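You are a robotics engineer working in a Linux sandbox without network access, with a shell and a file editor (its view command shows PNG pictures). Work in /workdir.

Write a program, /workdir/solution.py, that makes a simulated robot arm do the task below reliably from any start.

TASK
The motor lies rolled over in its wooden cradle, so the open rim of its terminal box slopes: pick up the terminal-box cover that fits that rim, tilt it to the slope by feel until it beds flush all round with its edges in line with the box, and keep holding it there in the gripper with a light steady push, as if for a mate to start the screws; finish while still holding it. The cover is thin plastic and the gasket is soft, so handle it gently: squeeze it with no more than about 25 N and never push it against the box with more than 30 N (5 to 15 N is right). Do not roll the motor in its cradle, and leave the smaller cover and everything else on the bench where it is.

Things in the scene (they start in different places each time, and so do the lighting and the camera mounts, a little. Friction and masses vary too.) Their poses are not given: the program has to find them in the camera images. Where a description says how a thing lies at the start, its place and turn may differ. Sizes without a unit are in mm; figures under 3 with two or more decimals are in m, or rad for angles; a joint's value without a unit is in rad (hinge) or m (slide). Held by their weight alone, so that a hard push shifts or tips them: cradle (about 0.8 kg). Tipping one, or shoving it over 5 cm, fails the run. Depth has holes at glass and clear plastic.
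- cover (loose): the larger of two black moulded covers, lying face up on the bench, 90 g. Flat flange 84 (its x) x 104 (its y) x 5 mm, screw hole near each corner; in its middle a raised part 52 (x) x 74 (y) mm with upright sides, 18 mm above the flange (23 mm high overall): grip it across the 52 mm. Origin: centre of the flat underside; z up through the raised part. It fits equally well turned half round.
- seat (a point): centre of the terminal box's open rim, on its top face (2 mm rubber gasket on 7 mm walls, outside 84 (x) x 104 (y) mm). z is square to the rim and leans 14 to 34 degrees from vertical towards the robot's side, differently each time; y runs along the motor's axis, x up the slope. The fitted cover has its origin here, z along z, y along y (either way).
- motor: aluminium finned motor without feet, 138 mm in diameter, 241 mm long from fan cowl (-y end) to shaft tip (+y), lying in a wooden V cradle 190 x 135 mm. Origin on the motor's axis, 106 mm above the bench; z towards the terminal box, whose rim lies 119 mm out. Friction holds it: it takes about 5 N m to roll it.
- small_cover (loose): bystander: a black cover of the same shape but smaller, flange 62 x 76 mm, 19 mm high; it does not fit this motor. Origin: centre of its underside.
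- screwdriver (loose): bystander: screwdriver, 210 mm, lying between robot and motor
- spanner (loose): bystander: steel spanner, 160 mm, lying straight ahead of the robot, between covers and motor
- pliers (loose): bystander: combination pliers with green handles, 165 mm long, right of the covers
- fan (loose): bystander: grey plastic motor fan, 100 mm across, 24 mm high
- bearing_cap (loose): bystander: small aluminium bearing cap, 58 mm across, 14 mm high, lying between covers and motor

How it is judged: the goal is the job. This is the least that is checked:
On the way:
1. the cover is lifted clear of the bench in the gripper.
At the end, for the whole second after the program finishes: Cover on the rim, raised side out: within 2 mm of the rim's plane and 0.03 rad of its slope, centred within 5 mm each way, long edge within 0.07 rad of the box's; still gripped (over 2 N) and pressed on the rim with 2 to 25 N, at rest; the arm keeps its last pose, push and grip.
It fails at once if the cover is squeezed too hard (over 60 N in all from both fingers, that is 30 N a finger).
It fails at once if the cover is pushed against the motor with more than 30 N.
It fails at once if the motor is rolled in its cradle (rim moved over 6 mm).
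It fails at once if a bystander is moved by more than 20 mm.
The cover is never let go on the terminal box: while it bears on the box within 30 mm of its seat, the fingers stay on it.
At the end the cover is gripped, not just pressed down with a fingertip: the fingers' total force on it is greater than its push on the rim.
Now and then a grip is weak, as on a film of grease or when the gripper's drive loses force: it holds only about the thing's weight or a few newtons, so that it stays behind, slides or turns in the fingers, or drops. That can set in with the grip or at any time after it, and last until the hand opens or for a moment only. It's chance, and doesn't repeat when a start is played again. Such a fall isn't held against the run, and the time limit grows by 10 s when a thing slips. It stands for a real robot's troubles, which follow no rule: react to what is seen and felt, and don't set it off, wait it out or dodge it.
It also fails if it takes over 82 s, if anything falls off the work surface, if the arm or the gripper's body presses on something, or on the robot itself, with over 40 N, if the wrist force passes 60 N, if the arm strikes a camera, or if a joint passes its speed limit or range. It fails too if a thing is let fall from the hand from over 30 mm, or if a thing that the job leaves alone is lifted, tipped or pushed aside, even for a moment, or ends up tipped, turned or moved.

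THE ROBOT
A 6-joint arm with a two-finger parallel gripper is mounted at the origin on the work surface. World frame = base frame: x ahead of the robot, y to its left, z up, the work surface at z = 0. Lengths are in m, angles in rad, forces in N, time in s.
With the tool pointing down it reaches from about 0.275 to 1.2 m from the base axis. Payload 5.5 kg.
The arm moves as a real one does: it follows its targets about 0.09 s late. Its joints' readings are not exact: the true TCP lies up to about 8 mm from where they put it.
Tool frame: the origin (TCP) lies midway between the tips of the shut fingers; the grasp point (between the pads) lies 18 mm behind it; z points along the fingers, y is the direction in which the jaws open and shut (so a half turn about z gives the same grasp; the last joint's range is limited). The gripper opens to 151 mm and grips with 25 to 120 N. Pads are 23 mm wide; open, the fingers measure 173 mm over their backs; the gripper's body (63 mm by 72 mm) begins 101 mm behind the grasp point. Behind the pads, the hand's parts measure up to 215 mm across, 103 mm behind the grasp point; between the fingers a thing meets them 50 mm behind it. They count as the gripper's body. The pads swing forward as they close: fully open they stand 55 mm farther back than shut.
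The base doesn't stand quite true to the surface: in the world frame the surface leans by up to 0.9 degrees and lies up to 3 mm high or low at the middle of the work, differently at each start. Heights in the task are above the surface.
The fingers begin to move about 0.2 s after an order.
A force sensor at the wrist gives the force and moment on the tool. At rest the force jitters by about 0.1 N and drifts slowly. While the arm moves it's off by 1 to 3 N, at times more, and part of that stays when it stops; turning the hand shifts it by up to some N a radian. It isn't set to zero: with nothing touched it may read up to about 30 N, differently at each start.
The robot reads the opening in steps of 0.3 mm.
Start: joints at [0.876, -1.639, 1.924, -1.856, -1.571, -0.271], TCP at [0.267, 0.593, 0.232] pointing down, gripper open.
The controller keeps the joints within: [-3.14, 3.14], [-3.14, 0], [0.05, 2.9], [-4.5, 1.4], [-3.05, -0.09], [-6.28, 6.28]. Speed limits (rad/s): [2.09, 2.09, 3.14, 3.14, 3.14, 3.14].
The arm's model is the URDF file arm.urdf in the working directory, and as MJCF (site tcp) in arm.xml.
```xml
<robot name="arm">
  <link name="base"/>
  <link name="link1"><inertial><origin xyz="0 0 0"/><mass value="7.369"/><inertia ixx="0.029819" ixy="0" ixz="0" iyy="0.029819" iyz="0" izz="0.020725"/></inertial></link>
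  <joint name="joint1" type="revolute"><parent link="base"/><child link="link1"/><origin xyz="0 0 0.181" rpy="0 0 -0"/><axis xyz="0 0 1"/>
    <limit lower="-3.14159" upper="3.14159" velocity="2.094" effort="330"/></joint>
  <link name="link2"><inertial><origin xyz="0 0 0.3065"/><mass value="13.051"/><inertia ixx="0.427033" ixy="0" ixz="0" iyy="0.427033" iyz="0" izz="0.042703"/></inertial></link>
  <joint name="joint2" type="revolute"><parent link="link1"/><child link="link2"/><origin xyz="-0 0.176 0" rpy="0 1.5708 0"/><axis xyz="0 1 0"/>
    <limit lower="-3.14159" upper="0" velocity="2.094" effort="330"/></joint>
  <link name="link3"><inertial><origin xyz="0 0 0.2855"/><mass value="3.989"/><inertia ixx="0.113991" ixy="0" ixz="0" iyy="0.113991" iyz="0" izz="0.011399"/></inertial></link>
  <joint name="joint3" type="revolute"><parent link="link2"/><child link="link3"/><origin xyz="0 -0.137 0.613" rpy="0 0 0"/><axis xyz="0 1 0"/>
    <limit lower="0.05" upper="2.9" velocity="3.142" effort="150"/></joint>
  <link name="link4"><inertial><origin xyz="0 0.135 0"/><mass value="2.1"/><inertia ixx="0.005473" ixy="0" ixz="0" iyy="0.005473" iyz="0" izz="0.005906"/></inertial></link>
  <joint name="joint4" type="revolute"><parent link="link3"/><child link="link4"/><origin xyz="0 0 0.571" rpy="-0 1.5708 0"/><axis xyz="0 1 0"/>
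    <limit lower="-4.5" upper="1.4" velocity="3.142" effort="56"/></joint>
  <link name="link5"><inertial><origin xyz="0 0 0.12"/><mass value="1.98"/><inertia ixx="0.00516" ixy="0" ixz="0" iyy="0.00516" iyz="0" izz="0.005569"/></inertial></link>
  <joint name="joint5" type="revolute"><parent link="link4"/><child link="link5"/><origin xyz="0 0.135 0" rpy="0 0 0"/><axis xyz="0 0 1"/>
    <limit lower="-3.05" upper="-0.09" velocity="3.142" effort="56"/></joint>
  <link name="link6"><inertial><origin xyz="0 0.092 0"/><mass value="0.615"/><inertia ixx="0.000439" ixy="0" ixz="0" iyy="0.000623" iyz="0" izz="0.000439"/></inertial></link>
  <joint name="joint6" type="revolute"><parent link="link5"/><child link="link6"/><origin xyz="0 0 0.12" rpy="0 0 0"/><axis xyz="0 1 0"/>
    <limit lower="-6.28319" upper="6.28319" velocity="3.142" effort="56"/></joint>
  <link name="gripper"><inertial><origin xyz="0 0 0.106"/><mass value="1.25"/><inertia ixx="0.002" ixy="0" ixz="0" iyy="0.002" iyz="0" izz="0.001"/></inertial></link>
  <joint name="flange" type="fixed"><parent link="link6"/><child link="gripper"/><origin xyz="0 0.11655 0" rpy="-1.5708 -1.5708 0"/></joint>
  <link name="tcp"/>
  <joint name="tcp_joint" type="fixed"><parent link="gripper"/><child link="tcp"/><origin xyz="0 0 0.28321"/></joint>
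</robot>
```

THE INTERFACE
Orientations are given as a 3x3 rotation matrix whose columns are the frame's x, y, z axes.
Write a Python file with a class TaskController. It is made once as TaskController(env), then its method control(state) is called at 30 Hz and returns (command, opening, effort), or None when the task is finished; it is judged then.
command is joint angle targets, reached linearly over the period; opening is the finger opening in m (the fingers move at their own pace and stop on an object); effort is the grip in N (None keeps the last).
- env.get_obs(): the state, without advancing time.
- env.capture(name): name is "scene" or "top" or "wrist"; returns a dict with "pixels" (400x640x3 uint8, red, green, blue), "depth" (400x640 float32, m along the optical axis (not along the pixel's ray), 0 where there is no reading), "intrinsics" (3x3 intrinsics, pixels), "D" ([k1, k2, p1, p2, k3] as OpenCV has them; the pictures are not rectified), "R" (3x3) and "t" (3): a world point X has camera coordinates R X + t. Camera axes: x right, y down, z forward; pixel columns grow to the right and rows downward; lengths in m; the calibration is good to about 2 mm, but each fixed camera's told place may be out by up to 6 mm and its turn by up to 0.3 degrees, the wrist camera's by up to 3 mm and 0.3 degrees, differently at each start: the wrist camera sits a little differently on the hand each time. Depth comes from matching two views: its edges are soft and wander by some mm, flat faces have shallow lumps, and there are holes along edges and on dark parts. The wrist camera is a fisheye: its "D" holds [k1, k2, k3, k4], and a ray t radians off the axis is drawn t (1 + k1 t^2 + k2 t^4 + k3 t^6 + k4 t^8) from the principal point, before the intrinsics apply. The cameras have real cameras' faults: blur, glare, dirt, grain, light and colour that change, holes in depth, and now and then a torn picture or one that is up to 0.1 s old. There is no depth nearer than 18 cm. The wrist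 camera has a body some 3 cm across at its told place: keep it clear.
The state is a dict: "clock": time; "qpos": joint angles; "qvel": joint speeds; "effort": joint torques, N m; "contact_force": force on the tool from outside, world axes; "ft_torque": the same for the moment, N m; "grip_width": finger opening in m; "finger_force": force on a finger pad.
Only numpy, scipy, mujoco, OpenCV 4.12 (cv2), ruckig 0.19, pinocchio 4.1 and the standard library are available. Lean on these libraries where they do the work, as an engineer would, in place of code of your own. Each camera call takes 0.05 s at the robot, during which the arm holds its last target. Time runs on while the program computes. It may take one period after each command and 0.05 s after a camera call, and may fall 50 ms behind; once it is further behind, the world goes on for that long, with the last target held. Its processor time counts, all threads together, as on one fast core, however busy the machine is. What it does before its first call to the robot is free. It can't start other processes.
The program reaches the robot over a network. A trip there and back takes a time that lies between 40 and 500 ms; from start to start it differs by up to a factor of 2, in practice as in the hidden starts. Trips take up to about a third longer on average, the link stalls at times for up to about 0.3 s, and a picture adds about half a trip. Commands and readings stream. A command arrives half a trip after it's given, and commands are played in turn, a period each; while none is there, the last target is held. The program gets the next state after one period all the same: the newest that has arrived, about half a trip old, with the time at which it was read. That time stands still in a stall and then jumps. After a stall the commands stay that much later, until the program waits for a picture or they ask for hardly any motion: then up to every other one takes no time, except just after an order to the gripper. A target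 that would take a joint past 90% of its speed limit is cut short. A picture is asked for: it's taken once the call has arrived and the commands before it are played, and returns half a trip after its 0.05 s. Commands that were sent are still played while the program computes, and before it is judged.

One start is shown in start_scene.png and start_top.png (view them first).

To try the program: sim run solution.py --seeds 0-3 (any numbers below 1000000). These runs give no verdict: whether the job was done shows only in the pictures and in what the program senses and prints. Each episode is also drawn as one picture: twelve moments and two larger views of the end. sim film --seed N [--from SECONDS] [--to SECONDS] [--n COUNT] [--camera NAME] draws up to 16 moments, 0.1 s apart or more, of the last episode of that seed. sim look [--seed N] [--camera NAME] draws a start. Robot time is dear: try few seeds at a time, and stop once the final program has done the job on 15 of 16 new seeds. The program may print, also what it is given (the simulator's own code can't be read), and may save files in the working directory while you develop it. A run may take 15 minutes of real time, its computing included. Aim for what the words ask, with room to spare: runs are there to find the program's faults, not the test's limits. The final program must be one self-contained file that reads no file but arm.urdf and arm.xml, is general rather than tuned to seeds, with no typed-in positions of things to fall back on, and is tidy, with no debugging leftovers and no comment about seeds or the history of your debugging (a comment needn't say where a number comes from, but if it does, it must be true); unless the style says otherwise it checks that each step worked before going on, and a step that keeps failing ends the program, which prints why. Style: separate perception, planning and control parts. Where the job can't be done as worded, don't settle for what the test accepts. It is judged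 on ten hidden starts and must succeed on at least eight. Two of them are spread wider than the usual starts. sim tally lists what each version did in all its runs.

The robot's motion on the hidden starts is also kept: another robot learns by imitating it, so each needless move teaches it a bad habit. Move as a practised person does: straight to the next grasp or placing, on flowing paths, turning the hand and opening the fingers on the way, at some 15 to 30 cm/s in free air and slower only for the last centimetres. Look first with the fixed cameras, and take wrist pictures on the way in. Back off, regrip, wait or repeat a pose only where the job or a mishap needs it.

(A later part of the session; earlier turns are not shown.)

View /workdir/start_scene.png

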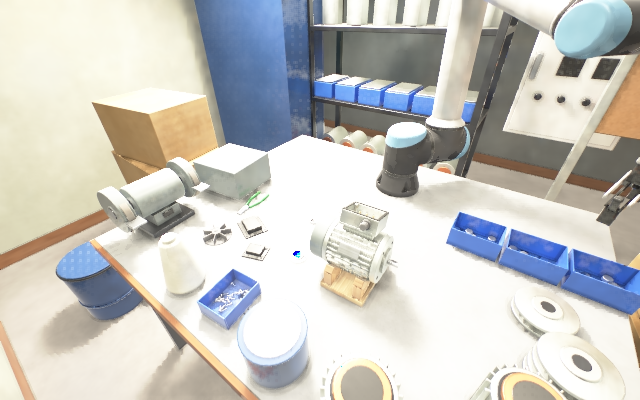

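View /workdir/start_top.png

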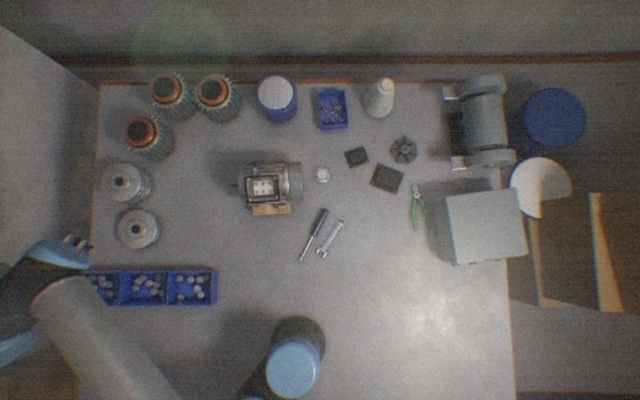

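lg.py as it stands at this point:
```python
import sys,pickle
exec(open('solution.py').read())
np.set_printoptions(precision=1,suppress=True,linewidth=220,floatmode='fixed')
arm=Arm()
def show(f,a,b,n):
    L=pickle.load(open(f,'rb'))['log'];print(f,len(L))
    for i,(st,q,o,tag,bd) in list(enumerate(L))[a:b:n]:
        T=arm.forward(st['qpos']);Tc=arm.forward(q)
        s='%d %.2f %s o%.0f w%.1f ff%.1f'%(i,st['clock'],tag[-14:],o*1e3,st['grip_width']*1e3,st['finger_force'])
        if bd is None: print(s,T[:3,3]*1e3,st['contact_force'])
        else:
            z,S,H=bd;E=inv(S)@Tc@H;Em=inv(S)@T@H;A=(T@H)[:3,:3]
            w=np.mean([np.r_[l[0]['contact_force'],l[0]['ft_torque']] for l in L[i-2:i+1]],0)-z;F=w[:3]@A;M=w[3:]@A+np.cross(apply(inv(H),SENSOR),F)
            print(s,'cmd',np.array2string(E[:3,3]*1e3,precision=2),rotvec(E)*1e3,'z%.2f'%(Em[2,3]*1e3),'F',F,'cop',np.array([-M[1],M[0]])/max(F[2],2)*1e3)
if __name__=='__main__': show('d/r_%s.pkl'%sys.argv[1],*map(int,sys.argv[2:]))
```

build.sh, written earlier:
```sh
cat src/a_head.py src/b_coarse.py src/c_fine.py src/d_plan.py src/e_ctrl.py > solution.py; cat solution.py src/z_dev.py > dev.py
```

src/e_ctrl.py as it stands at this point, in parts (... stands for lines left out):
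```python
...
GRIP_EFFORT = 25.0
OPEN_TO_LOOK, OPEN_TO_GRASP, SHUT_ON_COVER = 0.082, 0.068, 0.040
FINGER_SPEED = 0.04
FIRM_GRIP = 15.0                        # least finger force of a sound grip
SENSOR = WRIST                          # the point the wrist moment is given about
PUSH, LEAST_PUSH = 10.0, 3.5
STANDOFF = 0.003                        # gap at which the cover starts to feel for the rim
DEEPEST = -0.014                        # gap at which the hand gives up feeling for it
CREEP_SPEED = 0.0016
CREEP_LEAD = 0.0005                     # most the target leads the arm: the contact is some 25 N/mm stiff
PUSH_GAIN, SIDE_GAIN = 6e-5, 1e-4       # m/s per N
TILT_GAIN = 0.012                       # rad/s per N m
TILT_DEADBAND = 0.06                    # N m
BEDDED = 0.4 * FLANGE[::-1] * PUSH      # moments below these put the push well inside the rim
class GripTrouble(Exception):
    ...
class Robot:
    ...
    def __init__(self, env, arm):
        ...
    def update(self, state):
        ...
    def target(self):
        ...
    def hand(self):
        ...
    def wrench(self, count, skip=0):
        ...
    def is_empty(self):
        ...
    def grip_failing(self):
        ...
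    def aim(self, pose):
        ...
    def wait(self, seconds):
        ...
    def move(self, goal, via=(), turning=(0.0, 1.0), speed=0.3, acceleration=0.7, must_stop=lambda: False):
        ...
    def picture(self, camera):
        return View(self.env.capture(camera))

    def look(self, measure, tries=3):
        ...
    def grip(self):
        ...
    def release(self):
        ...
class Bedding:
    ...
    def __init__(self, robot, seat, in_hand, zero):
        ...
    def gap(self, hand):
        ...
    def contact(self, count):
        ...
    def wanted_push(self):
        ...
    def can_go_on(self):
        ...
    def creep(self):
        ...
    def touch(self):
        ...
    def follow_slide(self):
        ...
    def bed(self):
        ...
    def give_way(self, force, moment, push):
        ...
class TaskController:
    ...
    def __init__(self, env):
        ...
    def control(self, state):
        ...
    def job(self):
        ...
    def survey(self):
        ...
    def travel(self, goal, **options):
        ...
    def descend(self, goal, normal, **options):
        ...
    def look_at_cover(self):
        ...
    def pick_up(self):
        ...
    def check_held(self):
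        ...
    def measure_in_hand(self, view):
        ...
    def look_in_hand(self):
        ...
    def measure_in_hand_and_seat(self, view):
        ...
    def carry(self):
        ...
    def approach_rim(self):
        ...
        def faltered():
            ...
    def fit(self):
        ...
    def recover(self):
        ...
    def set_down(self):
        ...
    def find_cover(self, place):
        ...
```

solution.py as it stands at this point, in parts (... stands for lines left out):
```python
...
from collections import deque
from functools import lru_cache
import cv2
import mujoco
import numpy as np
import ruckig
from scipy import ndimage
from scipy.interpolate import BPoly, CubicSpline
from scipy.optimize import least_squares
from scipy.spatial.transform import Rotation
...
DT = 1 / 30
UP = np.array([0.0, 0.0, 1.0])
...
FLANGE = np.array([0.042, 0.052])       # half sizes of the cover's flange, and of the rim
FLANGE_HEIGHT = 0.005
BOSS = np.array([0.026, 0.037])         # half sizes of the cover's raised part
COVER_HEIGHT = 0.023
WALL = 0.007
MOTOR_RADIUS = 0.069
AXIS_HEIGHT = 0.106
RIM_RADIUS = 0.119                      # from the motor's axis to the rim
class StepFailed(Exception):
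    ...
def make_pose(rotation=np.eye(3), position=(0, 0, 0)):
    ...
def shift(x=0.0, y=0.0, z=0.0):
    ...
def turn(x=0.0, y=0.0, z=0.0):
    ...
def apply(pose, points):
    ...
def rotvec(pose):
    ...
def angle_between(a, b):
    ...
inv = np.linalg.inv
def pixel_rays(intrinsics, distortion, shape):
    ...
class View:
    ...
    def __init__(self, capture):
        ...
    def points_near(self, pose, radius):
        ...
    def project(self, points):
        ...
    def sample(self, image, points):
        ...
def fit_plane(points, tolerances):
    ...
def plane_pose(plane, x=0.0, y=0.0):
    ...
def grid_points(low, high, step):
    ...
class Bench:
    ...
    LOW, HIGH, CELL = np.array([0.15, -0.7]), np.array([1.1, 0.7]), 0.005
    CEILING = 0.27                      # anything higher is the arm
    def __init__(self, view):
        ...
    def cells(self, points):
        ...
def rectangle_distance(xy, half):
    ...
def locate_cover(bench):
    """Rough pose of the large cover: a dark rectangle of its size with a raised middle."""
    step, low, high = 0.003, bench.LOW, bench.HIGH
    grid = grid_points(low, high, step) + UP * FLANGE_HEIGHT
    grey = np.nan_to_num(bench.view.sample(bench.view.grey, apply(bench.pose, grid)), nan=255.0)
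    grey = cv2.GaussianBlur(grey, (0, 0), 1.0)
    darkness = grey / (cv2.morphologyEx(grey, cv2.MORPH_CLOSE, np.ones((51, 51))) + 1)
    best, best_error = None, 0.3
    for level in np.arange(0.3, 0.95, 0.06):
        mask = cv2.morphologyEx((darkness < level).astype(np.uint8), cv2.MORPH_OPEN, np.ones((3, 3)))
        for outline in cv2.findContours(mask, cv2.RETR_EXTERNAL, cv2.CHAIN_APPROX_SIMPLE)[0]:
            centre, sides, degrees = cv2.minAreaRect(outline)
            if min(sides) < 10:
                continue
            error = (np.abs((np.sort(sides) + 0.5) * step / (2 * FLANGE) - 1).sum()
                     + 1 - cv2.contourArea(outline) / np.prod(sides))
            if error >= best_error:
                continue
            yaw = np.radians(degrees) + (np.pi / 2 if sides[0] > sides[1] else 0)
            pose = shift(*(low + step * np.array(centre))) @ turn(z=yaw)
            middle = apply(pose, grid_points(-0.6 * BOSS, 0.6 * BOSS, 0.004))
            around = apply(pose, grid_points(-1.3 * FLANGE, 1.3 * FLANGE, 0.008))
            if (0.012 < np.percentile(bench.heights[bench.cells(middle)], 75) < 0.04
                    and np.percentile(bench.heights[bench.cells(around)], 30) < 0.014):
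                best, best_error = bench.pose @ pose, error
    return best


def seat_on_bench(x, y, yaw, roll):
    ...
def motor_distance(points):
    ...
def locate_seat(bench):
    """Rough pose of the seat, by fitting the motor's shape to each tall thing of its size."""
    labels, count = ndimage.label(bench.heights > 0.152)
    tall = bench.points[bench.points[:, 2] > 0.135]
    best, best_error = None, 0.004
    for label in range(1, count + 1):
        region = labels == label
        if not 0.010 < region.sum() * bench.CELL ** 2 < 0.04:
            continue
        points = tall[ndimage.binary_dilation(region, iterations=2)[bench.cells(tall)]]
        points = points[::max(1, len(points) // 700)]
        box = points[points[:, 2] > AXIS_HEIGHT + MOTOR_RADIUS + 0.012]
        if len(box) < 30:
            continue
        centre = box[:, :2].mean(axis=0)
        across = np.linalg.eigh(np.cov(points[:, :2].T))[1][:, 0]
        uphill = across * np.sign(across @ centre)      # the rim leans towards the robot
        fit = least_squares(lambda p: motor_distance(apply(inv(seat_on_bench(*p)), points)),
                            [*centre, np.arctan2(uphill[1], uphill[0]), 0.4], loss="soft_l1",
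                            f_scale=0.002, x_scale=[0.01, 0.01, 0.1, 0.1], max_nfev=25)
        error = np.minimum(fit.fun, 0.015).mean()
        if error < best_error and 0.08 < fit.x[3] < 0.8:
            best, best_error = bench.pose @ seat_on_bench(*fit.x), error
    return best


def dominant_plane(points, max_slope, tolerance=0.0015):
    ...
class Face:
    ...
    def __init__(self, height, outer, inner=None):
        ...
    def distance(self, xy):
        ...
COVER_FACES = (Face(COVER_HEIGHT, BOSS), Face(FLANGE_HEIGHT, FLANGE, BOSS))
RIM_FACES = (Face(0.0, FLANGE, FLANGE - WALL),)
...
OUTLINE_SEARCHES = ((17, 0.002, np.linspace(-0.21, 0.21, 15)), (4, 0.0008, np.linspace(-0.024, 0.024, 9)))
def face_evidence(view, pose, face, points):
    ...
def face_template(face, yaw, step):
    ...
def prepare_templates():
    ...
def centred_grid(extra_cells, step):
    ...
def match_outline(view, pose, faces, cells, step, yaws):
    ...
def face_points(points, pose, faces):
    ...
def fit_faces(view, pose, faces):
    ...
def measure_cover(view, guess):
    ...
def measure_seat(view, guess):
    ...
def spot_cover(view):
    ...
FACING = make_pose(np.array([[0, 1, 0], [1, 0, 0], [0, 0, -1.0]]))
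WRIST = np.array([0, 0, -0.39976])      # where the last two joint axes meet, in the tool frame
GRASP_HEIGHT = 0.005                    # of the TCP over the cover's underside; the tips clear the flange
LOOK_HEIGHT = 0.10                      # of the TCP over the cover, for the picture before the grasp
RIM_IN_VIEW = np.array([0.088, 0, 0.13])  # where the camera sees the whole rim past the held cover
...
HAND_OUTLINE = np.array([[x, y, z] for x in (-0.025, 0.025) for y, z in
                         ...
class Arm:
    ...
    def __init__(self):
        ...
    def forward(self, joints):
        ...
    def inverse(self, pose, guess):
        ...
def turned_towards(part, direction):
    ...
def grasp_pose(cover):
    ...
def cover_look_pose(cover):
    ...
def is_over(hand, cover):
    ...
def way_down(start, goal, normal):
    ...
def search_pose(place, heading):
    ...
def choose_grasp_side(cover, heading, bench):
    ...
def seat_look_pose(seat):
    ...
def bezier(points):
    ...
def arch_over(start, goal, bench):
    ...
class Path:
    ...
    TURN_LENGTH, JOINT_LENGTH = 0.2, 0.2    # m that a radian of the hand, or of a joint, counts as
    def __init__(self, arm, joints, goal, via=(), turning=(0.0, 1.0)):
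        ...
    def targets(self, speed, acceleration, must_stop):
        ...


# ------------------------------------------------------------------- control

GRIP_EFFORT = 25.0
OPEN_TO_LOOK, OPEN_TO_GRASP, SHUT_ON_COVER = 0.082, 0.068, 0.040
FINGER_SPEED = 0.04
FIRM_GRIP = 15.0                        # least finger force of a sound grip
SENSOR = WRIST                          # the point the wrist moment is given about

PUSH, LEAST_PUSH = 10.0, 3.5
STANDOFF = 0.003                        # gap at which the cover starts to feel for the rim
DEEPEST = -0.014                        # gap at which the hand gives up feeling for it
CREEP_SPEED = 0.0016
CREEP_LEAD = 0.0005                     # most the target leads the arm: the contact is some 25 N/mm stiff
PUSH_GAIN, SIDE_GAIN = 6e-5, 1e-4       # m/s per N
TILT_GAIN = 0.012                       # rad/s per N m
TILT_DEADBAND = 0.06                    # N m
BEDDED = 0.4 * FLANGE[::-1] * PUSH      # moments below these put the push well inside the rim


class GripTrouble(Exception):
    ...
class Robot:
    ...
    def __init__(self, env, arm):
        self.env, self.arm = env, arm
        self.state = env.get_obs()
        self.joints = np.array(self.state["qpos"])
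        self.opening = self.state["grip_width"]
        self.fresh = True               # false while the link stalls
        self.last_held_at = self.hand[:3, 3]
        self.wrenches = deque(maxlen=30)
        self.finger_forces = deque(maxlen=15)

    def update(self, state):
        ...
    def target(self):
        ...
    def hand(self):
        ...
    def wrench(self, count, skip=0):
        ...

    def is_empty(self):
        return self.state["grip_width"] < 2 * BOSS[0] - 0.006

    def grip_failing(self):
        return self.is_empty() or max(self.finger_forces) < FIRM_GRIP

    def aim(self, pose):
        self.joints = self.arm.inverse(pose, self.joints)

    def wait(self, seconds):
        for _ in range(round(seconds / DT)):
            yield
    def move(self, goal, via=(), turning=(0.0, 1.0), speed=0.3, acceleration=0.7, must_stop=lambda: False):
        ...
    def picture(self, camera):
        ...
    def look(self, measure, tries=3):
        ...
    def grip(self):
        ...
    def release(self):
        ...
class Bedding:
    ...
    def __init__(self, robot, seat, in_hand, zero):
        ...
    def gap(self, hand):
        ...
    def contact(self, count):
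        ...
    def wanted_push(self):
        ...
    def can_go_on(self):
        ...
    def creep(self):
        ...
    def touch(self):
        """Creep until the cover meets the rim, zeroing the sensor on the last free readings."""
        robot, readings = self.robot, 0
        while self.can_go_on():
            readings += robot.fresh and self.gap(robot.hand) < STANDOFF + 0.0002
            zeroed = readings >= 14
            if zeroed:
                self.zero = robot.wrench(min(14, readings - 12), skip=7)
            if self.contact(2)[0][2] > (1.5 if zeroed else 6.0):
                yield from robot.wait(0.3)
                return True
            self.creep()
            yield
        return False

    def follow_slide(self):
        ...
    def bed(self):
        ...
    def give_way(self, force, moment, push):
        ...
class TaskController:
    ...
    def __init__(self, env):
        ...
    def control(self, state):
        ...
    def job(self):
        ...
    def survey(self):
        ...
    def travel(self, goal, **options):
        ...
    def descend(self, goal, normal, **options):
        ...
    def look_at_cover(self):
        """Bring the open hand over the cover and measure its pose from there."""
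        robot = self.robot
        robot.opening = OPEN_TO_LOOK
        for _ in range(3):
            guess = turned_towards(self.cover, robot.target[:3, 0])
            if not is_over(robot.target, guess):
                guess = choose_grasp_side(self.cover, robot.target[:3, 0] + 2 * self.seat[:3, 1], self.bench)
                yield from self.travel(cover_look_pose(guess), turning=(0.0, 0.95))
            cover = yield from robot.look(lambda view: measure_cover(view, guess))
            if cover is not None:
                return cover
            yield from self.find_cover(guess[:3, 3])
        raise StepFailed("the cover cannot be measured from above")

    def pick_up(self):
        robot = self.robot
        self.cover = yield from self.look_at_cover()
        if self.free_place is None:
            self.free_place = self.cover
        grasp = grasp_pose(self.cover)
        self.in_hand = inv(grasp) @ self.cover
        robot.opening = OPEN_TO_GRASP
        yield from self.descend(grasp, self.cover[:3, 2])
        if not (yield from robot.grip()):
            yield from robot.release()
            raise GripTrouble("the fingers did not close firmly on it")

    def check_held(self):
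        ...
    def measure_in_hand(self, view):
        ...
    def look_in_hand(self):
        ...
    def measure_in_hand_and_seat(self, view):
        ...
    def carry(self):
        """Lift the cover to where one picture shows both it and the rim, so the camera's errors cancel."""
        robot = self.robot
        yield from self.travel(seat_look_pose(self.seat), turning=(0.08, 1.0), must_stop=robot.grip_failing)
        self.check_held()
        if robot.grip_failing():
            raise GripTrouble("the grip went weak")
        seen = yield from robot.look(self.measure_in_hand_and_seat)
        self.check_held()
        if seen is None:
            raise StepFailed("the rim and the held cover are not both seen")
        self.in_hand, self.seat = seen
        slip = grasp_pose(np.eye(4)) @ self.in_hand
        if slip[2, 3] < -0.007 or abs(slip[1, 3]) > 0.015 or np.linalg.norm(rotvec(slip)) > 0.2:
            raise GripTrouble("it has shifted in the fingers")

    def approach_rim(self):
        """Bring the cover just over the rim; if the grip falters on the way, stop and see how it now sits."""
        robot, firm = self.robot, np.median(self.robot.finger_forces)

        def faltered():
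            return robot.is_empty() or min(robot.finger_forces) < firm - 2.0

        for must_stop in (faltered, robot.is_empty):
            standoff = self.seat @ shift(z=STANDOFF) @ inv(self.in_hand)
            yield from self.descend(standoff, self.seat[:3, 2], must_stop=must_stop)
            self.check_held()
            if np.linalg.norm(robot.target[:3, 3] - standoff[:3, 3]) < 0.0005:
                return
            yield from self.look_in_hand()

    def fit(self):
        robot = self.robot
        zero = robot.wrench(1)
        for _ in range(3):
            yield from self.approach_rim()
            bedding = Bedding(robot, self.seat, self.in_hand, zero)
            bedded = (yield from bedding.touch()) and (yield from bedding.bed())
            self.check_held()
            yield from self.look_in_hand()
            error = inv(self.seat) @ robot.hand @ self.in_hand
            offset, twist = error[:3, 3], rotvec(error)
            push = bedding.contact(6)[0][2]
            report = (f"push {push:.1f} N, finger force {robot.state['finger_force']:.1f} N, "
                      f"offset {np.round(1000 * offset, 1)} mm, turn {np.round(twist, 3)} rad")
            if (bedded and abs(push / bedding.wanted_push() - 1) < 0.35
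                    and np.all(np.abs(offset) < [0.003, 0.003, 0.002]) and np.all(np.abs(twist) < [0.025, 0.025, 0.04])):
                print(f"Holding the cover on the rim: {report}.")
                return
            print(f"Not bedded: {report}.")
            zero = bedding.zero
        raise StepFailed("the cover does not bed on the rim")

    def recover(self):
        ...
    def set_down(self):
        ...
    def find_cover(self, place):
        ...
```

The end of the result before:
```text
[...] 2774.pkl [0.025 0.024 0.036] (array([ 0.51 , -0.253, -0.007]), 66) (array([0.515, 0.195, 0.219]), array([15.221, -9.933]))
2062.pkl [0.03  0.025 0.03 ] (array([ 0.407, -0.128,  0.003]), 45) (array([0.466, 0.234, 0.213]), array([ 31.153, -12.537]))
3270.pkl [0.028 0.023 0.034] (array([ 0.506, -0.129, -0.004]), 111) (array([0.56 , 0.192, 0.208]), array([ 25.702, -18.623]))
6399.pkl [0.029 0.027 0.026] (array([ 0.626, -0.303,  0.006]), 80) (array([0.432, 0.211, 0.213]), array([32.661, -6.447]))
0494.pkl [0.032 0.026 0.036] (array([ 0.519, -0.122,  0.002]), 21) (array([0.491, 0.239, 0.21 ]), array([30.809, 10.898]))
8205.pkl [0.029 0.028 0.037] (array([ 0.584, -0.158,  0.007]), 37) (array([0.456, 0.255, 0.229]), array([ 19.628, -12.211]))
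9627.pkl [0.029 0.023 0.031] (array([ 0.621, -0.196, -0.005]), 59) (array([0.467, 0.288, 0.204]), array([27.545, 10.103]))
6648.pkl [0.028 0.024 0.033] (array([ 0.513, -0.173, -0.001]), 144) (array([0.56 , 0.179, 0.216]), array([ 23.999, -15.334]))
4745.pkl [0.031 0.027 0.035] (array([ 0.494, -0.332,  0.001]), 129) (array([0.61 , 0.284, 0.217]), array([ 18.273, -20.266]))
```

```bash
cd /workdir; python - <<'E'
s=open('src/e_ctrl.py').read()
s=s.replace("""        return View(self.env.capture(camera))
""","""        capture = self.env.capture(camera)
        self.update(self.env.get_obs())
        return View(capture)
""")
open('src/e_ctrl.py','w').write(s)
E
sh build.sh; mkdir -p d/old; mv d/r_* d/old; sim run dev.py --seeds 20-27
```

```text
seed 20: ran (16.41 s, 0.41 s of it while the program computed)
  peaks (forces smoothed over 0.04 s; joint_speed as a share of its limit): {'wrist_N': 10.08, 'joint_speed': 0.41}
  printed:
    Holding the cover on the rim: push 8.7 N, finger force 27.0 N, offset [-0.3 -0.   0.8] mm, turn [-0.002 -0.004 -0.012] rad.
    d/r_57436.pkl
seed 21: ran (23.95 s, 0.6 s of it while the program computed)
  peaks (forces smoothed over 0.04 s; joint_speed as a share of its limit): {'wrist_N': 11.94, 'joint_speed': 0.42}
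  printed:
    Taking the cover again: it slipped out of the fingers.
    Holding the cover on the rim: push 9.2 N, finger force 27.0 N, offset [1.  0.7 1.4] mm, turn [ 0.002 -0.007  0.012] rad.
    d/r_34216.pkl
seed 22: ran (17.32 s, 0.44 s of it while the program computed)
  peaks (forces smoothed over 0.04 s; joint_speed as a share of its limit): {'wrist_N': 8.88, 'joint_speed': 0.34}
  printed:
    Holding the cover on the rim: push 9.1 N, finger force 27.0 N, offset [-0.2 -0.1  0.1] mm, turn [-0.004 -0.005 -0.006] rad.
    d/r_21805.pkl
seed 23: ran (23.44 s, 0.59 s of it while the program computed)
  peaks (forces smoothed over 0.04 s; joint_speed as a share of its limit): {'wrist_N': 13.31, 'joint_speed': 0.42}
  printed:
    Taking the cover again: it slipped out of the fingers.
    Holding the cover on the rim: push 8.7 N, finger force 27.0 N, offset [-0.2  0.7  1.2] mm, turn [ 0.     0.002 -0.006] rad.
    d/r_69605.pkl
seed 24: ran (17.89 s, 0.41 s of it while the program computed)
  peaks (forces smoothed over 0.04 s; joint_speed as a share of its limit): {'wrist_N': 13.73, 'joint_speed': 0.36}
  printed:
    Holding the cover on the rim: push 9.4 N, finger force 27.1 N, offset [-0.2 -0.  -0.8] mm, turn [-0.002 -0.003 -0.006] rad.
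    d/r_8858.pkl
seed 25: ran (17.55 s, 0.42 s of it while the program computed)
  peaks (forces smoothed over 0.04 s; joint_speed as a share of its limit): {'wrist_N': 8.47, 'joint_speed': 0.3}
  printed:
    Holding the cover on the rim: push 8.4 N, finger force 27.0 N, offset [ 0.5 -0.1 -0.2] mm, turn [-0.001 -0.007  0.006] rad.
    d/r_5445.pkl
seed 26: ran (17.29 s, 0.42 s of it while the program computed)
  peaks (forces smoothed over 0.04 s; joint_speed as a share of its limit): {'wrist_N': 19.19, 'joint_speed': 0.32}
  printed:
    Holding the cover on the rim: push 10.6 N, finger force 27.1 N, offset [-0.2 -0.9 -0.1] mm, turn [-0.002 -0.    -0.006] rad.
    d/r_28994.pkl
seed 27: ran (18.54 s, 0.43 s of it while the program computed)
  peaks (forces smoothed over 0.04 s; joint_speed as a share of its limit): {'wrist_N': 18.88, 'joint_speed': 0.33}
  printed:
    Holding the cover on the rim: push 10.6 N, finger force 27.2 N, offset [-0.2  0.8  0.2] mm, turn [-0.004 -0.002  0.   ] rad.
    d/r_14946.pkl
seed 20 drawn, picture: /workdir/pics/film_28_20.png
seed 21 drawn, picture: /workdir/pics/film_28_21.png
seed 22 drawn, picture: /workdir/pics/film_28_22.png
seed 23 drawn, picture: /workdir/pics/film_28_23.png
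seed 24 drawn, picture: /workdir/pics/film_28_24.png
seed 25 drawn, picture: /workdir/pics/film_28_25.png
seed 26 drawn, picture: /workdir/pics/film_28_26.png
seed 27 drawn, picture: /workdir/pics/film_28_27.png
8 run
```

```bash
cd /workdir; cat > st.py <<'E'
from lg import *
import glob,itertools
for f in sorted(glob.glob('d/r_*.pkl')):
    d=pickle.load(open(f,'rb'));L=d['log']
    segs=[(k.replace('.move',''),list(g)) for k,g in itertools.groupby(L,key=lambda l:l[3])]
    print(f,' '.join('%s:%.1f'%(k.split('.')[-1],len(g)/30) for k,g in segs if k and len(g)>5))
    B=[l for l in L if 'touch' in l[3] or 'bed' in l[3]]
    if B:
        z,S,H=B[-1][4];F=np.array([(l[0]['contact_force']-z[:3])@S[:3,2] for l in B]);G=np.array([(inv(S)@arm.forward(l[0]['qpos'])@H)[2,3] for l in B])
        i=np.argmax((F>1.5)&(G<.0028));print('    first contact gap %.2f peak %.1f maxff %.1f'%(G[i]*1e3,F.max(),max(l[0]['finger_force'] for l in L)),'slip',(grasp_pose(np.eye(4))@H)[:3,3]*1e3, 'tilt cmd',rotvec(inv(S)@arm.forward(L[-1][1])@H)*1e3)
    W=[l for l in L if l[3].endswith('grip')];Fg=np.array([l[0]['contact_force'][2] for l in L[L.index(W[0]) if 0 else [id(x) for x in L].index(id(W[0])):][:len(W)+10]]);print('    grasp dFz %.1f'%(Fg.max()-Fg[8]),end='')
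    for k in d['caps']:
        if k['name']=='wrist' and k['in_hand'] is not None:
            v=View(k['c']);T=k['T']@k['in_hand'];g=centred_grid(0,.002)
            print(' seen',np.array([np.mean(face_evidence(v,T,fa,g)[fa.distance(g[...,:2])<-.002]>.5) for fa in COVER_FACES])*100,end='')
    print()
E
python st.py; python lg.py 34216 150 330 5
```

View /workdir/pics/film_28_21.png

```text
d/r_14946.pkl travel:3.9 descend:1.1 grip:0.8 travel:2.3 descend:1.4 touch:2.4 wait:0.3 bed:2.9
    first contact gap -0.20 peak 18.0 maxff 28.0 slip [ 2.8  0.0 -0.1] tilt cmd [-1.5 -0.7 -0.0]
    grasp dFz 3.5 seen [82.4 34.9] seen [85.8 37.3]
d/r_21805.pkl travel:4.0 descend:1.1 grip:0.9 travel:2.4 descend:1.4 touch:2.2 wait:0.3 bed:1.9
    first contact gap -0.01 peak 9.6 maxff 27.1 slip [ 0.9 -0.8 -0.2] tilt cmd [-1.8 -4.8  0.0]
    grasp dFz 4.9 seen [82.4 36.9] seen [83.7 37.5]
d/r_28994.pkl travel:4.0 descend:1.1 grip:0.8 travel:2.3 descend:1.4 touch:2.5 wait:0.3 bed:1.6
    first contact gap -0.36 peak 18.2 maxff 27.9 slip [-0.8  0.8 -0.3] tilt cmd [-0.4 -0.1 -0.0]
    grasp dFz 4.1 seen [88.0 42.2] seen [89.8 41.4]
d/r_34216.pkl travel:3.9 descend:1.1 grip:0.8 travel:1.5 release:0.6 travel:1.0 descend:1.1 grip:0.8 travel:2.8 descend:1.4 touch:1.6 wait:0.3 bed:2.7
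    first contact gap 1.10 peak 11.0 maxff 27.2 slip [-0.0  0.8 -0.1] tilt cmd [ 0.6 -6.2 -0.0]
    grasp dFz 4.6 seen [0.0 0.0] seen [0.0 0.0] seen [74.4 34.8] seen [75.0 37.8]
d/r_5445.pkl travel:3.7 descend:1.0 grip:0.8 travel:2.7 descend:1.4 touch:2.5 wait:0.3 bed:2.0
    first contact gap -0.47 peak 8.5 maxff 27.0 slip [-2.0  1.2 -0.5] tilt cmd [-0.6 -5.1 -0.0]
    grasp dFz 4.5 seen [82.6 35.2] seen [87.9 37.7]
d/r_57436.pkl travel:3.8 descend:1.1 grip:1.0 travel:2.5 descend:1.4 touch:1.8 wait:0.3 bed:1.3
    first contact gap 0.53 peak 9.5 maxff 27.0 slip [ 0.8  0.7 -0.4] tilt cmd [-0.0 -4.0 -0.0]
    grasp dFz 4.0 seen [86.0 34.9] seen [86.4 32.2]
d/r_69605.pkl travel:3.8 descend:1.1 grip:0.8 travel:1.4 release:0.8 travel:1.1 descend:1.1 grip:0.8 travel:2.9 descend:1.4 touch:1.8 wait:0.3 bed:1.8
    first contact gap 0.84 peak 12.7 maxff 27.3 slip [ 0.7  0.0 -0.2] tilt cmd [ 0.1  1.3 -0.0]
    grasp dFz 3.9 seen [0.0 0.0] seen [0.0 0.0] seen [87.5 39.9] seen [81.2 35.1]
d/r_8858.pkl travel:3.8 descend:1.1 grip:0.8 travel:2.7 descend:1.4 touch:3.0 wait:0.3 bed:1.6
    first contact gap -1.09 peak 12.7 maxff 27.4 slip [-2.0 -0.1 -0.6] tilt cmd [-1.0 -0.9 -0.0]
    grasp dFz 10.4 seen [77.6 37.1] seen [81.7 37.6]
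d/r_34216.pkl 608
150 5.78 p.descend.move o68 w68.1 ff0.0 [ 437.9 -353.1   29.1] [-1.6  1.6 -1.8]
155 5.94 pick_up.grip o65 w68.1 ff0.0 [ 437.3 -353.2   12.0] [-3.7  2.8 -1.2]
160 6.12 pick_up.grip o59 w68.1 ff0.0 [ 437.2 -353.2    5.7] [-3.4  2.7 -0.8]
165 6.28 pick_up.grip o52 w68.1 ff0.0 [ 437.3 -353.4    5.6] [-3.4  2.2 -0.1]
170 6.46 pick_up.grip o45 w61.5 ff0.0 [ 437.3 -353.4    5.6] [-3.4  2.3 -0.2]
175 6.60 pick_up.grip o40 w56.2 ff0.0 [ 437.3 -353.4    5.6] [-3.4  2.3 -0.3]
180 6.79 ry.travel.move o40 w50.9 ff26.1 [ 437.5 -353.7    5.9] [-3.6  2.2  3.5]
185 6.96 ry.travel.move o40 w50.9 ff26.2 [ 437.5 -353.6    5.8] [-3.1  2.2  2.3]
190 7.12 ry.travel.move o40 w51.6 ff12.1 [ 437.1 -353.2    7.9] [-3.2  2.6 -2.9]
195 7.25 ry.travel.move o40 w51.6 ff12.1 [ 437.0 -352.5   18.1] [-2.9  2.5 -3.3]
200 7.39 ry.travel.move o40 w51.6 ff12.1 [ 437.2 -349.0   42.3] [-1.8  0.5 -2.5]
205 7.61 ry.travel.move o40 w51.6 ff12.0 [ 438.8 -329.0   94.2] [-3.4  1.7  2.7]
210 7.79 ry.travel.move o40 w51.6 ff9.8 [ 439.5 -299.3  129.1] [-3.9  1.6 -0.7]
215 7.94 ry.travel.move o40 w40.0 ff0.0 [ 441.0 -264.6  157.1] [-2.6  3.3  0.6]
220 8.08 ry.travel.move o40 w40.0 ff0.0 [ 442.2 -231.2  177.2] [-2.0  3.4 -1.2]
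225 8.28 ecover.release o82 w40.0 ff0.0 [ 443.3 -199.3  192.8] [-2.3  3.6 -0.4]
230 8.46 ecover.release o82 w40.0 ff0.0 [ 443.6 -190.6  196.4] [-3.2  2.5 -0.0]
235 8.62 ecover.release o82 w40.0 ff0.0 [ 443.5 -190.1  196.5] [-2.9  2.4 -0.4]
240 8.79 ecover.release o82 w62.2 ff0.0 [ 443.5 -190.1  196.5] [-3.2  2.2 -0.3]
245 8.96 over.look.wait o82 w82.0 ff0.0 [ 443.5 -190.2  196.5] [-3.1  2.5 -0.2]
250 9.49 er.travel.move o82 w82.0 ff0.0 [ 443.5 -190.1  196.5] [-3.0  2.4 -0.2]
255 9.66 er.travel.move o82 w82.0 ff0.0 [ 443.5 -190.3  196.3] [-2.7  2.5 -0.1]
260 9.81 er.travel.move o82 w82.0 ff0.0 [ 443.5 -193.1  192.1] [-3.3  4.0  0.1]
265 9.83 er.travel.move o82 w82.0 ff0.0 [ 443.5 -194.3  190.4] [-2.4  3.6  0.1]
270 10.16 er.travel.move o82 w82.0 ff0.0 [ 441.8 -216.5  167.4] [-3.3  2.0 -0.1]
275 10.32 er.travel.move o82 w82.0 ff0.0 [ 441.6 -228.3  153.3] [-2.9  1.9  1.8]
280 10.48 over.look.wait o82 w82.0 ff0.0 [ 440.7 -239.0  124.2] [-3.2  1.0 -1.4]
285 11.14 p.descend.move o68 w82.0 ff0.0 [ 440.5 -241.0   99.6] [-3.1  2.8 -0.1]
290 11.32 p.descend.move o68 w82.0 ff0.0 [ 440.5 -241.0   99.2] [-3.1  2.8 -0.2]
295 11.48 p.descend.move o68 w68.1 ff0.0 [ 440.7 -241.1   92.6] [-4.0  3.1 -0.0]
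300 11.65 p.descend.move o68 w68.1 ff0.0 [ 440.6 -241.0   73.8] [-3.2  3.5 -0.7]
305 11.80 p.descend.move o68 w68.1 ff0.0 [ 440.3 -240.8   48.4] [-3.2  2.0  0.8]
310 11.97 p.descend.move o68 w68.1 ff0.0 [ 439.6 -240.6   21.5] [-3.7  3.1 -0.8]
315 12.13 pick_up.grip o64 w68.1 ff0.0 [ 439.2 -240.5    8.4] [-3.2  2.6 -1.6]
320 12.32 pick_up.grip o57 w68.1 ff0.0 [ 439.3 -240.6    5.1] [-3.0  3.0 -0.7]
325 12.46 pick_up.grip o51 w67.0 ff0.0 [ 439.4 -240.7    5.1] [-3.1  3.0 -0.3]
```

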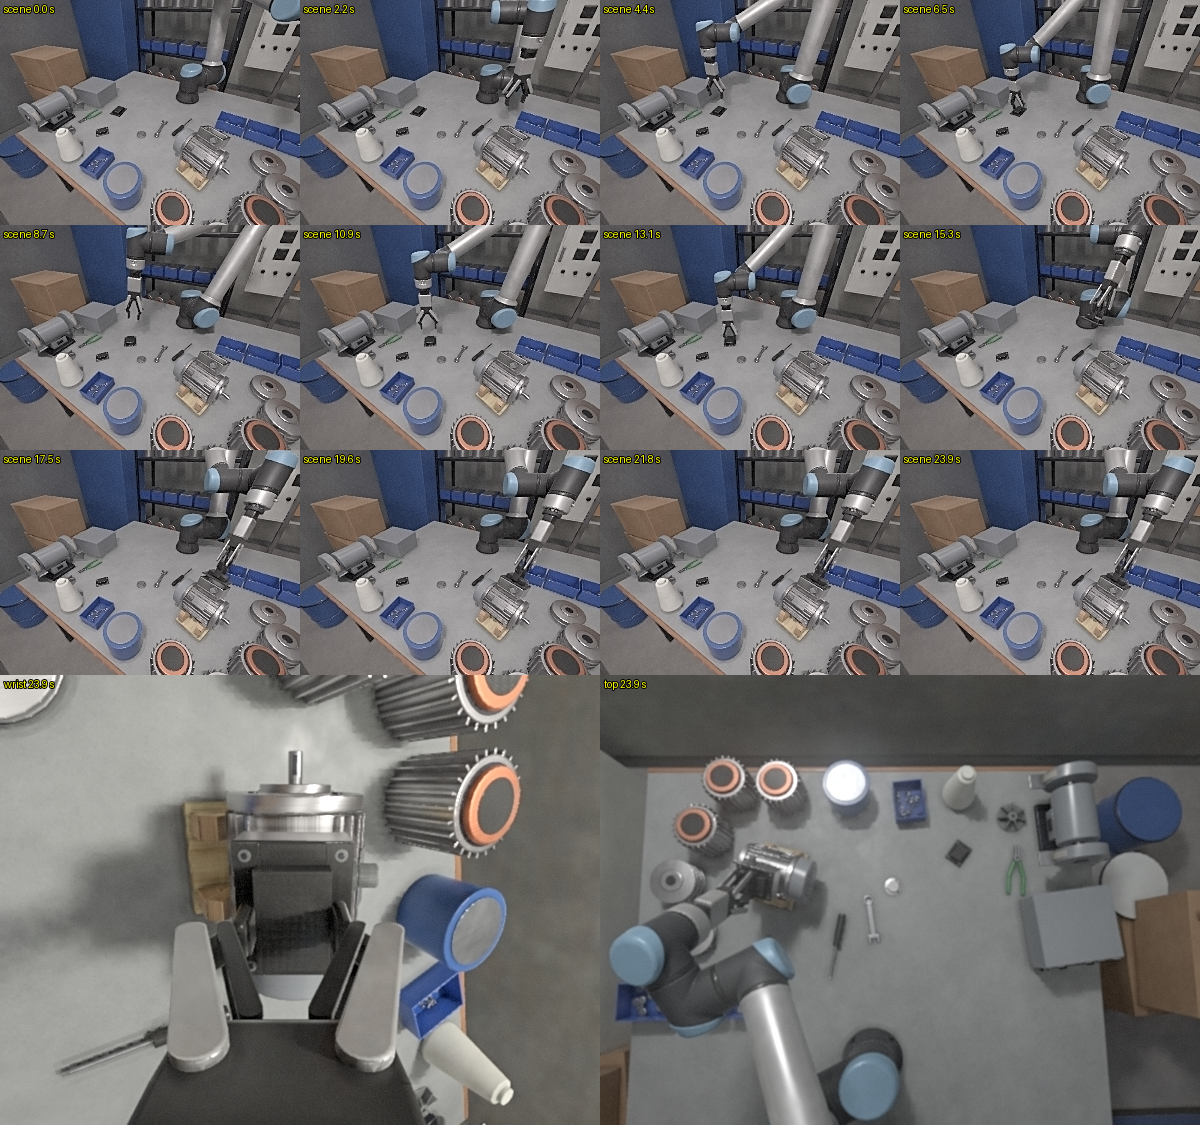

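```bash
cd /workdir; python - <<'E'
s=open('src/e_ctrl.py').read()
s=s.replace("FIRM_GRIP = 15.0                        #","FIRM_GRIP = 0.92 * GRIP_EFFORT          #")
s=s.replace("CREEP_LEAD = 0.0005                     # most the target leads the arm: the contact is some 25 N/mm stiff","CREEP_LEAD = 0.0004                     # most the target leads the arm: contact is 20 to 35 N/mm stiff")
s=s.replace("(1.5 if zeroed","(1.2 if zeroed")
s=s.replace("deque(maxlen=15)","deque(maxlen=3)")
s=s.replace("""    def aim(self""","""    def has_reached(self, goal):
        return np.linalg.norm(self.target[:3, 3] - goal[:3, 3]) < 0.0005

    def aim(self""")
s=s.replace("""        yield from self.travel(seat_look_pose(self.seat), turning=(0.08, 1.0), must_stop=robot.grip_failing)
        self.check_held()
        if robot.grip_failing():
            raise GripTrouble("the grip went weak")
""","""        goal = seat_look_pose(self.seat)
        while not robot.has_reached(goal):
            yield from self.travel(goal, turning=(0.08, 1.0), must_stop=robot.grip_failing)
            self.check_held()
            if robot.grip_failing():
                raise GripTrouble("the grip went weak")
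""")
s=s.replace("""        robot, firm = self.robot, np.median(self.robot.finger_forces)

        def faltered():
            return robot.is_empty() or min(robot.finger_forces) < firm - 2.0

        for must_stop in (faltered, robot.is_empty):
""","""        robot = self.robot
        for must_stop in (robot.grip_failing, robot.is_empty):
""").replace("if np.linalg.norm(robot.target[:3, 3] - standoff[:3, 3]) < 0.0005:","if robot.has_reached(standoff):")
s=s.replace("""            if (bedded and abs(push / bedding.wanted_push() - 1) < 0.35
                    and np.all(np.abs(offset) < [0.003, 0.003, 0.002]) and np.all(np.abs(twist) < [0.025, 0.025, 0.04])):
""","""            in_place = np.all(np.abs(offset) < 0.003) and np.all(np.abs(twist) < [0.025, 0.025, 0.04])
            if bedded and in_place and abs(push / bedding.wanted_push() - 1) < 0.4:
""")
open('src/e_ctrl.py','w').write(s)
E
sh build.sh; cat > t4.py <<'E'
import pickle,glob,time
src=open('solution.py').read().replace("        if error < best_error and 0.08","        print('  motor? area %.4f err %.4f roll %.2f'%(region.sum()*bench.CELL**2,error,fit.x[3]),fit.x[:2])\n        if error < best_error and 0.08").replace("    return best\n\n\ndef seat_on","    print('cover err %.3f'%best_error);return best\n\n\ndef seat_on")
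exec(src)
np.set_printoptions(precision=2,suppress=True)
for f in sorted(glob.glob('d/r_*.pkl'))+sorted(glob.glob('d/g_*.pkl')):
    d=pickle.load(open(f,'rb'));b=Bench(View(d['caps'][0]['c'] if 'caps' in d else d['top'][0]));locate_cover(b);locate_seat(b)
l,n=ndimage.label(b.heights>.1)
for i in range(1,n+1):
    if (l==i).sum()>50:print(np.array(ndimage.center_of_mass(l==i))*.005+b.LOW,np.percentile(b.heights[l==i],[50,97])*1e3)
arm=Arm();rng=np.random.default_rng(0);q0=np.array([0.876, -1.639, 1.924, -1.856, -1.571, -0.271]);res=[]
b.heights[:]=0
for k in range(300):
    S=seat_on_bench(rng.uniform(.39,.68),rng.uniform(.12,.36),rng.uniform(-.65,.65),rng.uniform(.24,.62));C=shift(rng.uniform(.35,.78),rng.uniform(-.4,-.08))@turn(z=rng.uniform(-3,3))
    S=turned_towards(S,S[:3,3]-C[:3,3]);Q=[q0];T=lambda:arm.forward(Q[-1]);st=0
    def mv(g,via,tu,v=.3,a=.7): Q.extend(Path(arm,Q[-1],g,via,tu).targets(v,a,lambda:False))
    fin=S@shift(z=.005)@FACING;rf=np.linalg.norm(apply(fin,WRIST)[:2])
    try:
        C=choose_grasp_side(C,T()[:3,0]+2*S[:3,1],b);g=cover_look_pose(C);mv(g,arch_over(T(),g,b),(0,.95));st=1
        g=grasp_pose(C);mv(g,way_down(T(),g,UP),(0,.75),.2,.45);st=2
        g=seat_look_pose(S);mv(g,arch_over(T(),g,b),(.08,1));st=3;n=len(Q)
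        mv(fin,way_down(T(),fin,S[:3,2]),(0,.75),.2,.45)
        Q=np.array(Q);gap=[]
        for q in Q[n:]:
            E=inv(S)@arm.forward(q)@inv(FACING)@shift(z=-.005);P=apply(E,np.array([[a*.042,c*.052,0] for a in(-1,1) for c in(-1,1)]));gap.append(P[:,2].min())
        res.append([rf,(np.abs(np.diff(Q,axis=0)).max(0)*30/[2.09,2.09,3.14,3.14,3.14,3.14]).max(),np.abs(np.diff(Q,2,axis=0)).max()*900,Q[:,2].max(),Q[:,4].max(),Q[:,4].min(),min(gap)*1e3])
    except StepFailed as e: print('fail',st,'final wrist radius %.3f'%rf)
res=np.array(res);print(res.min(0),res.max(0),np.percentile(res,95,axis=0))
E
OMP_NUM_THREADS=1 python t4.py
```

```text
cover err 0.112
  motor? area 0.0254 err 0.0022 roll 0.57 [0.57 0.12]
  motor? area 0.0282 err 0.0076 roll -0.13 [ 0.7  -0.64]
cover err 0.103
  motor? area 0.0229 err 0.0022 roll 0.40 [0.58 0.22]
  motor? area 0.0229 err 0.0055 roll -0.15 [ 0.64 -0.64]
cover err 0.105
  motor? area 0.0247 err 0.0021 roll 0.53 [0.59 0.13]
  motor? area 0.0224 err 0.0059 roll -0.30 [ 0.81 -0.64]
cover err 0.095
  motor? area 0.0236 err 0.0023 roll 0.46 [0.54 0.31]
  motor? area 0.0163 err 0.0036 roll 0.09 [ 0.73 -0.62]
cover err 0.102
  motor? area 0.0212 err 0.0021 roll 0.25 [0.43 0.31]
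  motor? area 0.0171 err 0.0034 roll 0.01 [ 0.7  -0.63]
cover err 0.101
  motor? area 0.0240 err 0.0021 roll 0.43 [0.53 0.25]
  motor? area 0.0280 err 0.0079 roll -0.16 [ 0.74 -0.64]
cover err 0.147
  motor? area 0.0235 err 0.0022 roll 0.46 [0.61 0.3 ]
  motor? area 0.0276 err 0.0077 roll -0.20 [ 0.73 -0.65]
cover err 0.100
  motor? area 0.0234 err 0.0022 roll 0.43 [0.45 0.28]
  motor? area 0.0166 err 0.0035 roll 0.09 [ 0.7  -0.62]
cover err 0.090
  motor? area 0.0218 err 0.0022 roll 0.36 [0.58 0.3 ]
  motor? area 0.0221 err 0.0056 roll -0.31 [ 0.82 -0.64]
cover err 0.105
  motor? area 0.0249 err 0.0023 roll 0.54 [0.57 0.17]
  motor? area 0.0285 err 0.0077 roll -0.24 [ 0.68 -0.65]
cover err 0.104
  motor? area 0.0243 err 0.0022 roll 0.54 [0.53 0.27]
  motor? area 0.0270 err 0.0076 roll -0.12 [ 0.72 -0.64]
cover err 0.088
  motor? area 0.0217 err 0.0023 roll 0.27 [0.52 0.2 ]
  motor? area 0.0284 err 0.0078 roll -0.15 [ 0.72 -0.64]
cover err 0.081
  motor? area 0.0243 err 0.0024 roll 0.53 [0.47 0.23]
  motor? area 0.0235 err 0.0056 roll -0.19 [ 0.65 -0.65]
cover err 0.110
  motor? area 0.0241 err 0.0023 roll 0.46 [0.56 0.19]
  motor? area 0.0284 err 0.0079 roll -0.13 [ 0.73 -0.64]
cover err 0.111
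  motor? area 0.0258 err 0.0022 roll 0.58 [0.43 0.21]
  motor? area 0.0226 err 0.0052 roll -0.23 [ 0.65 -0.65]
cover err 0.116
  motor? area 0.0249 err 0.0021 roll 0.54 [0.49 0.24]
  motor? area 0.0272 err 0.0074 roll -0.17 [ 0.71 -0.64]
cover err 0.118
  motor? area 0.0222 err 0.0022 roll 0.33 [0.46 0.26]
  motor? area 0.0280 err 0.0076 roll -0.14 [ 0.7  -0.64]
cover err 0.106
  motor? area 0.0247 err 0.0023 roll 0.49 [0.47 0.29]
  motor? area 0.0287 err 0.0079 roll -0.12 [ 0.74 -0.64]
cover err 0.095
  motor? area 0.0234 err 0.0022 roll 0.43 [0.56 0.18]
  motor? area 0.0274 err 0.0078 roll -0.13 [ 0.72 -0.64]
cover err 0.069
  motor? area 0.0203 err 0.0023 roll 0.31 [0.61 0.28]
  motor? area 0.0227 err 0.0056 roll -0.21 [ 0.65 -0.65]
[ 0.39 -0.6 ] [138.28 142.04]
[0.63 0.24] [171.73 223.92]
[ 0.73 -0.62] [180.38 204.41]
[0.71 0.52] [139.31 146.09]
[0.85 0.07] [114.67 119.02]
[0.85 0.28] [139.99 145.07]
[0.86 0.44] [139.97 146.96]
[ 0.84 -0.29] [163.4  178.34]
[ 0.24  0.27  1.27  2.12 -1.57 -2.19 -0.  ] [ 0.64  0.63  6.66  2.63 -1.02 -1.57 -0.  ] [ 0.6   0.48  3.98  2.58 -1.18 -1.57 -0.  ]
```

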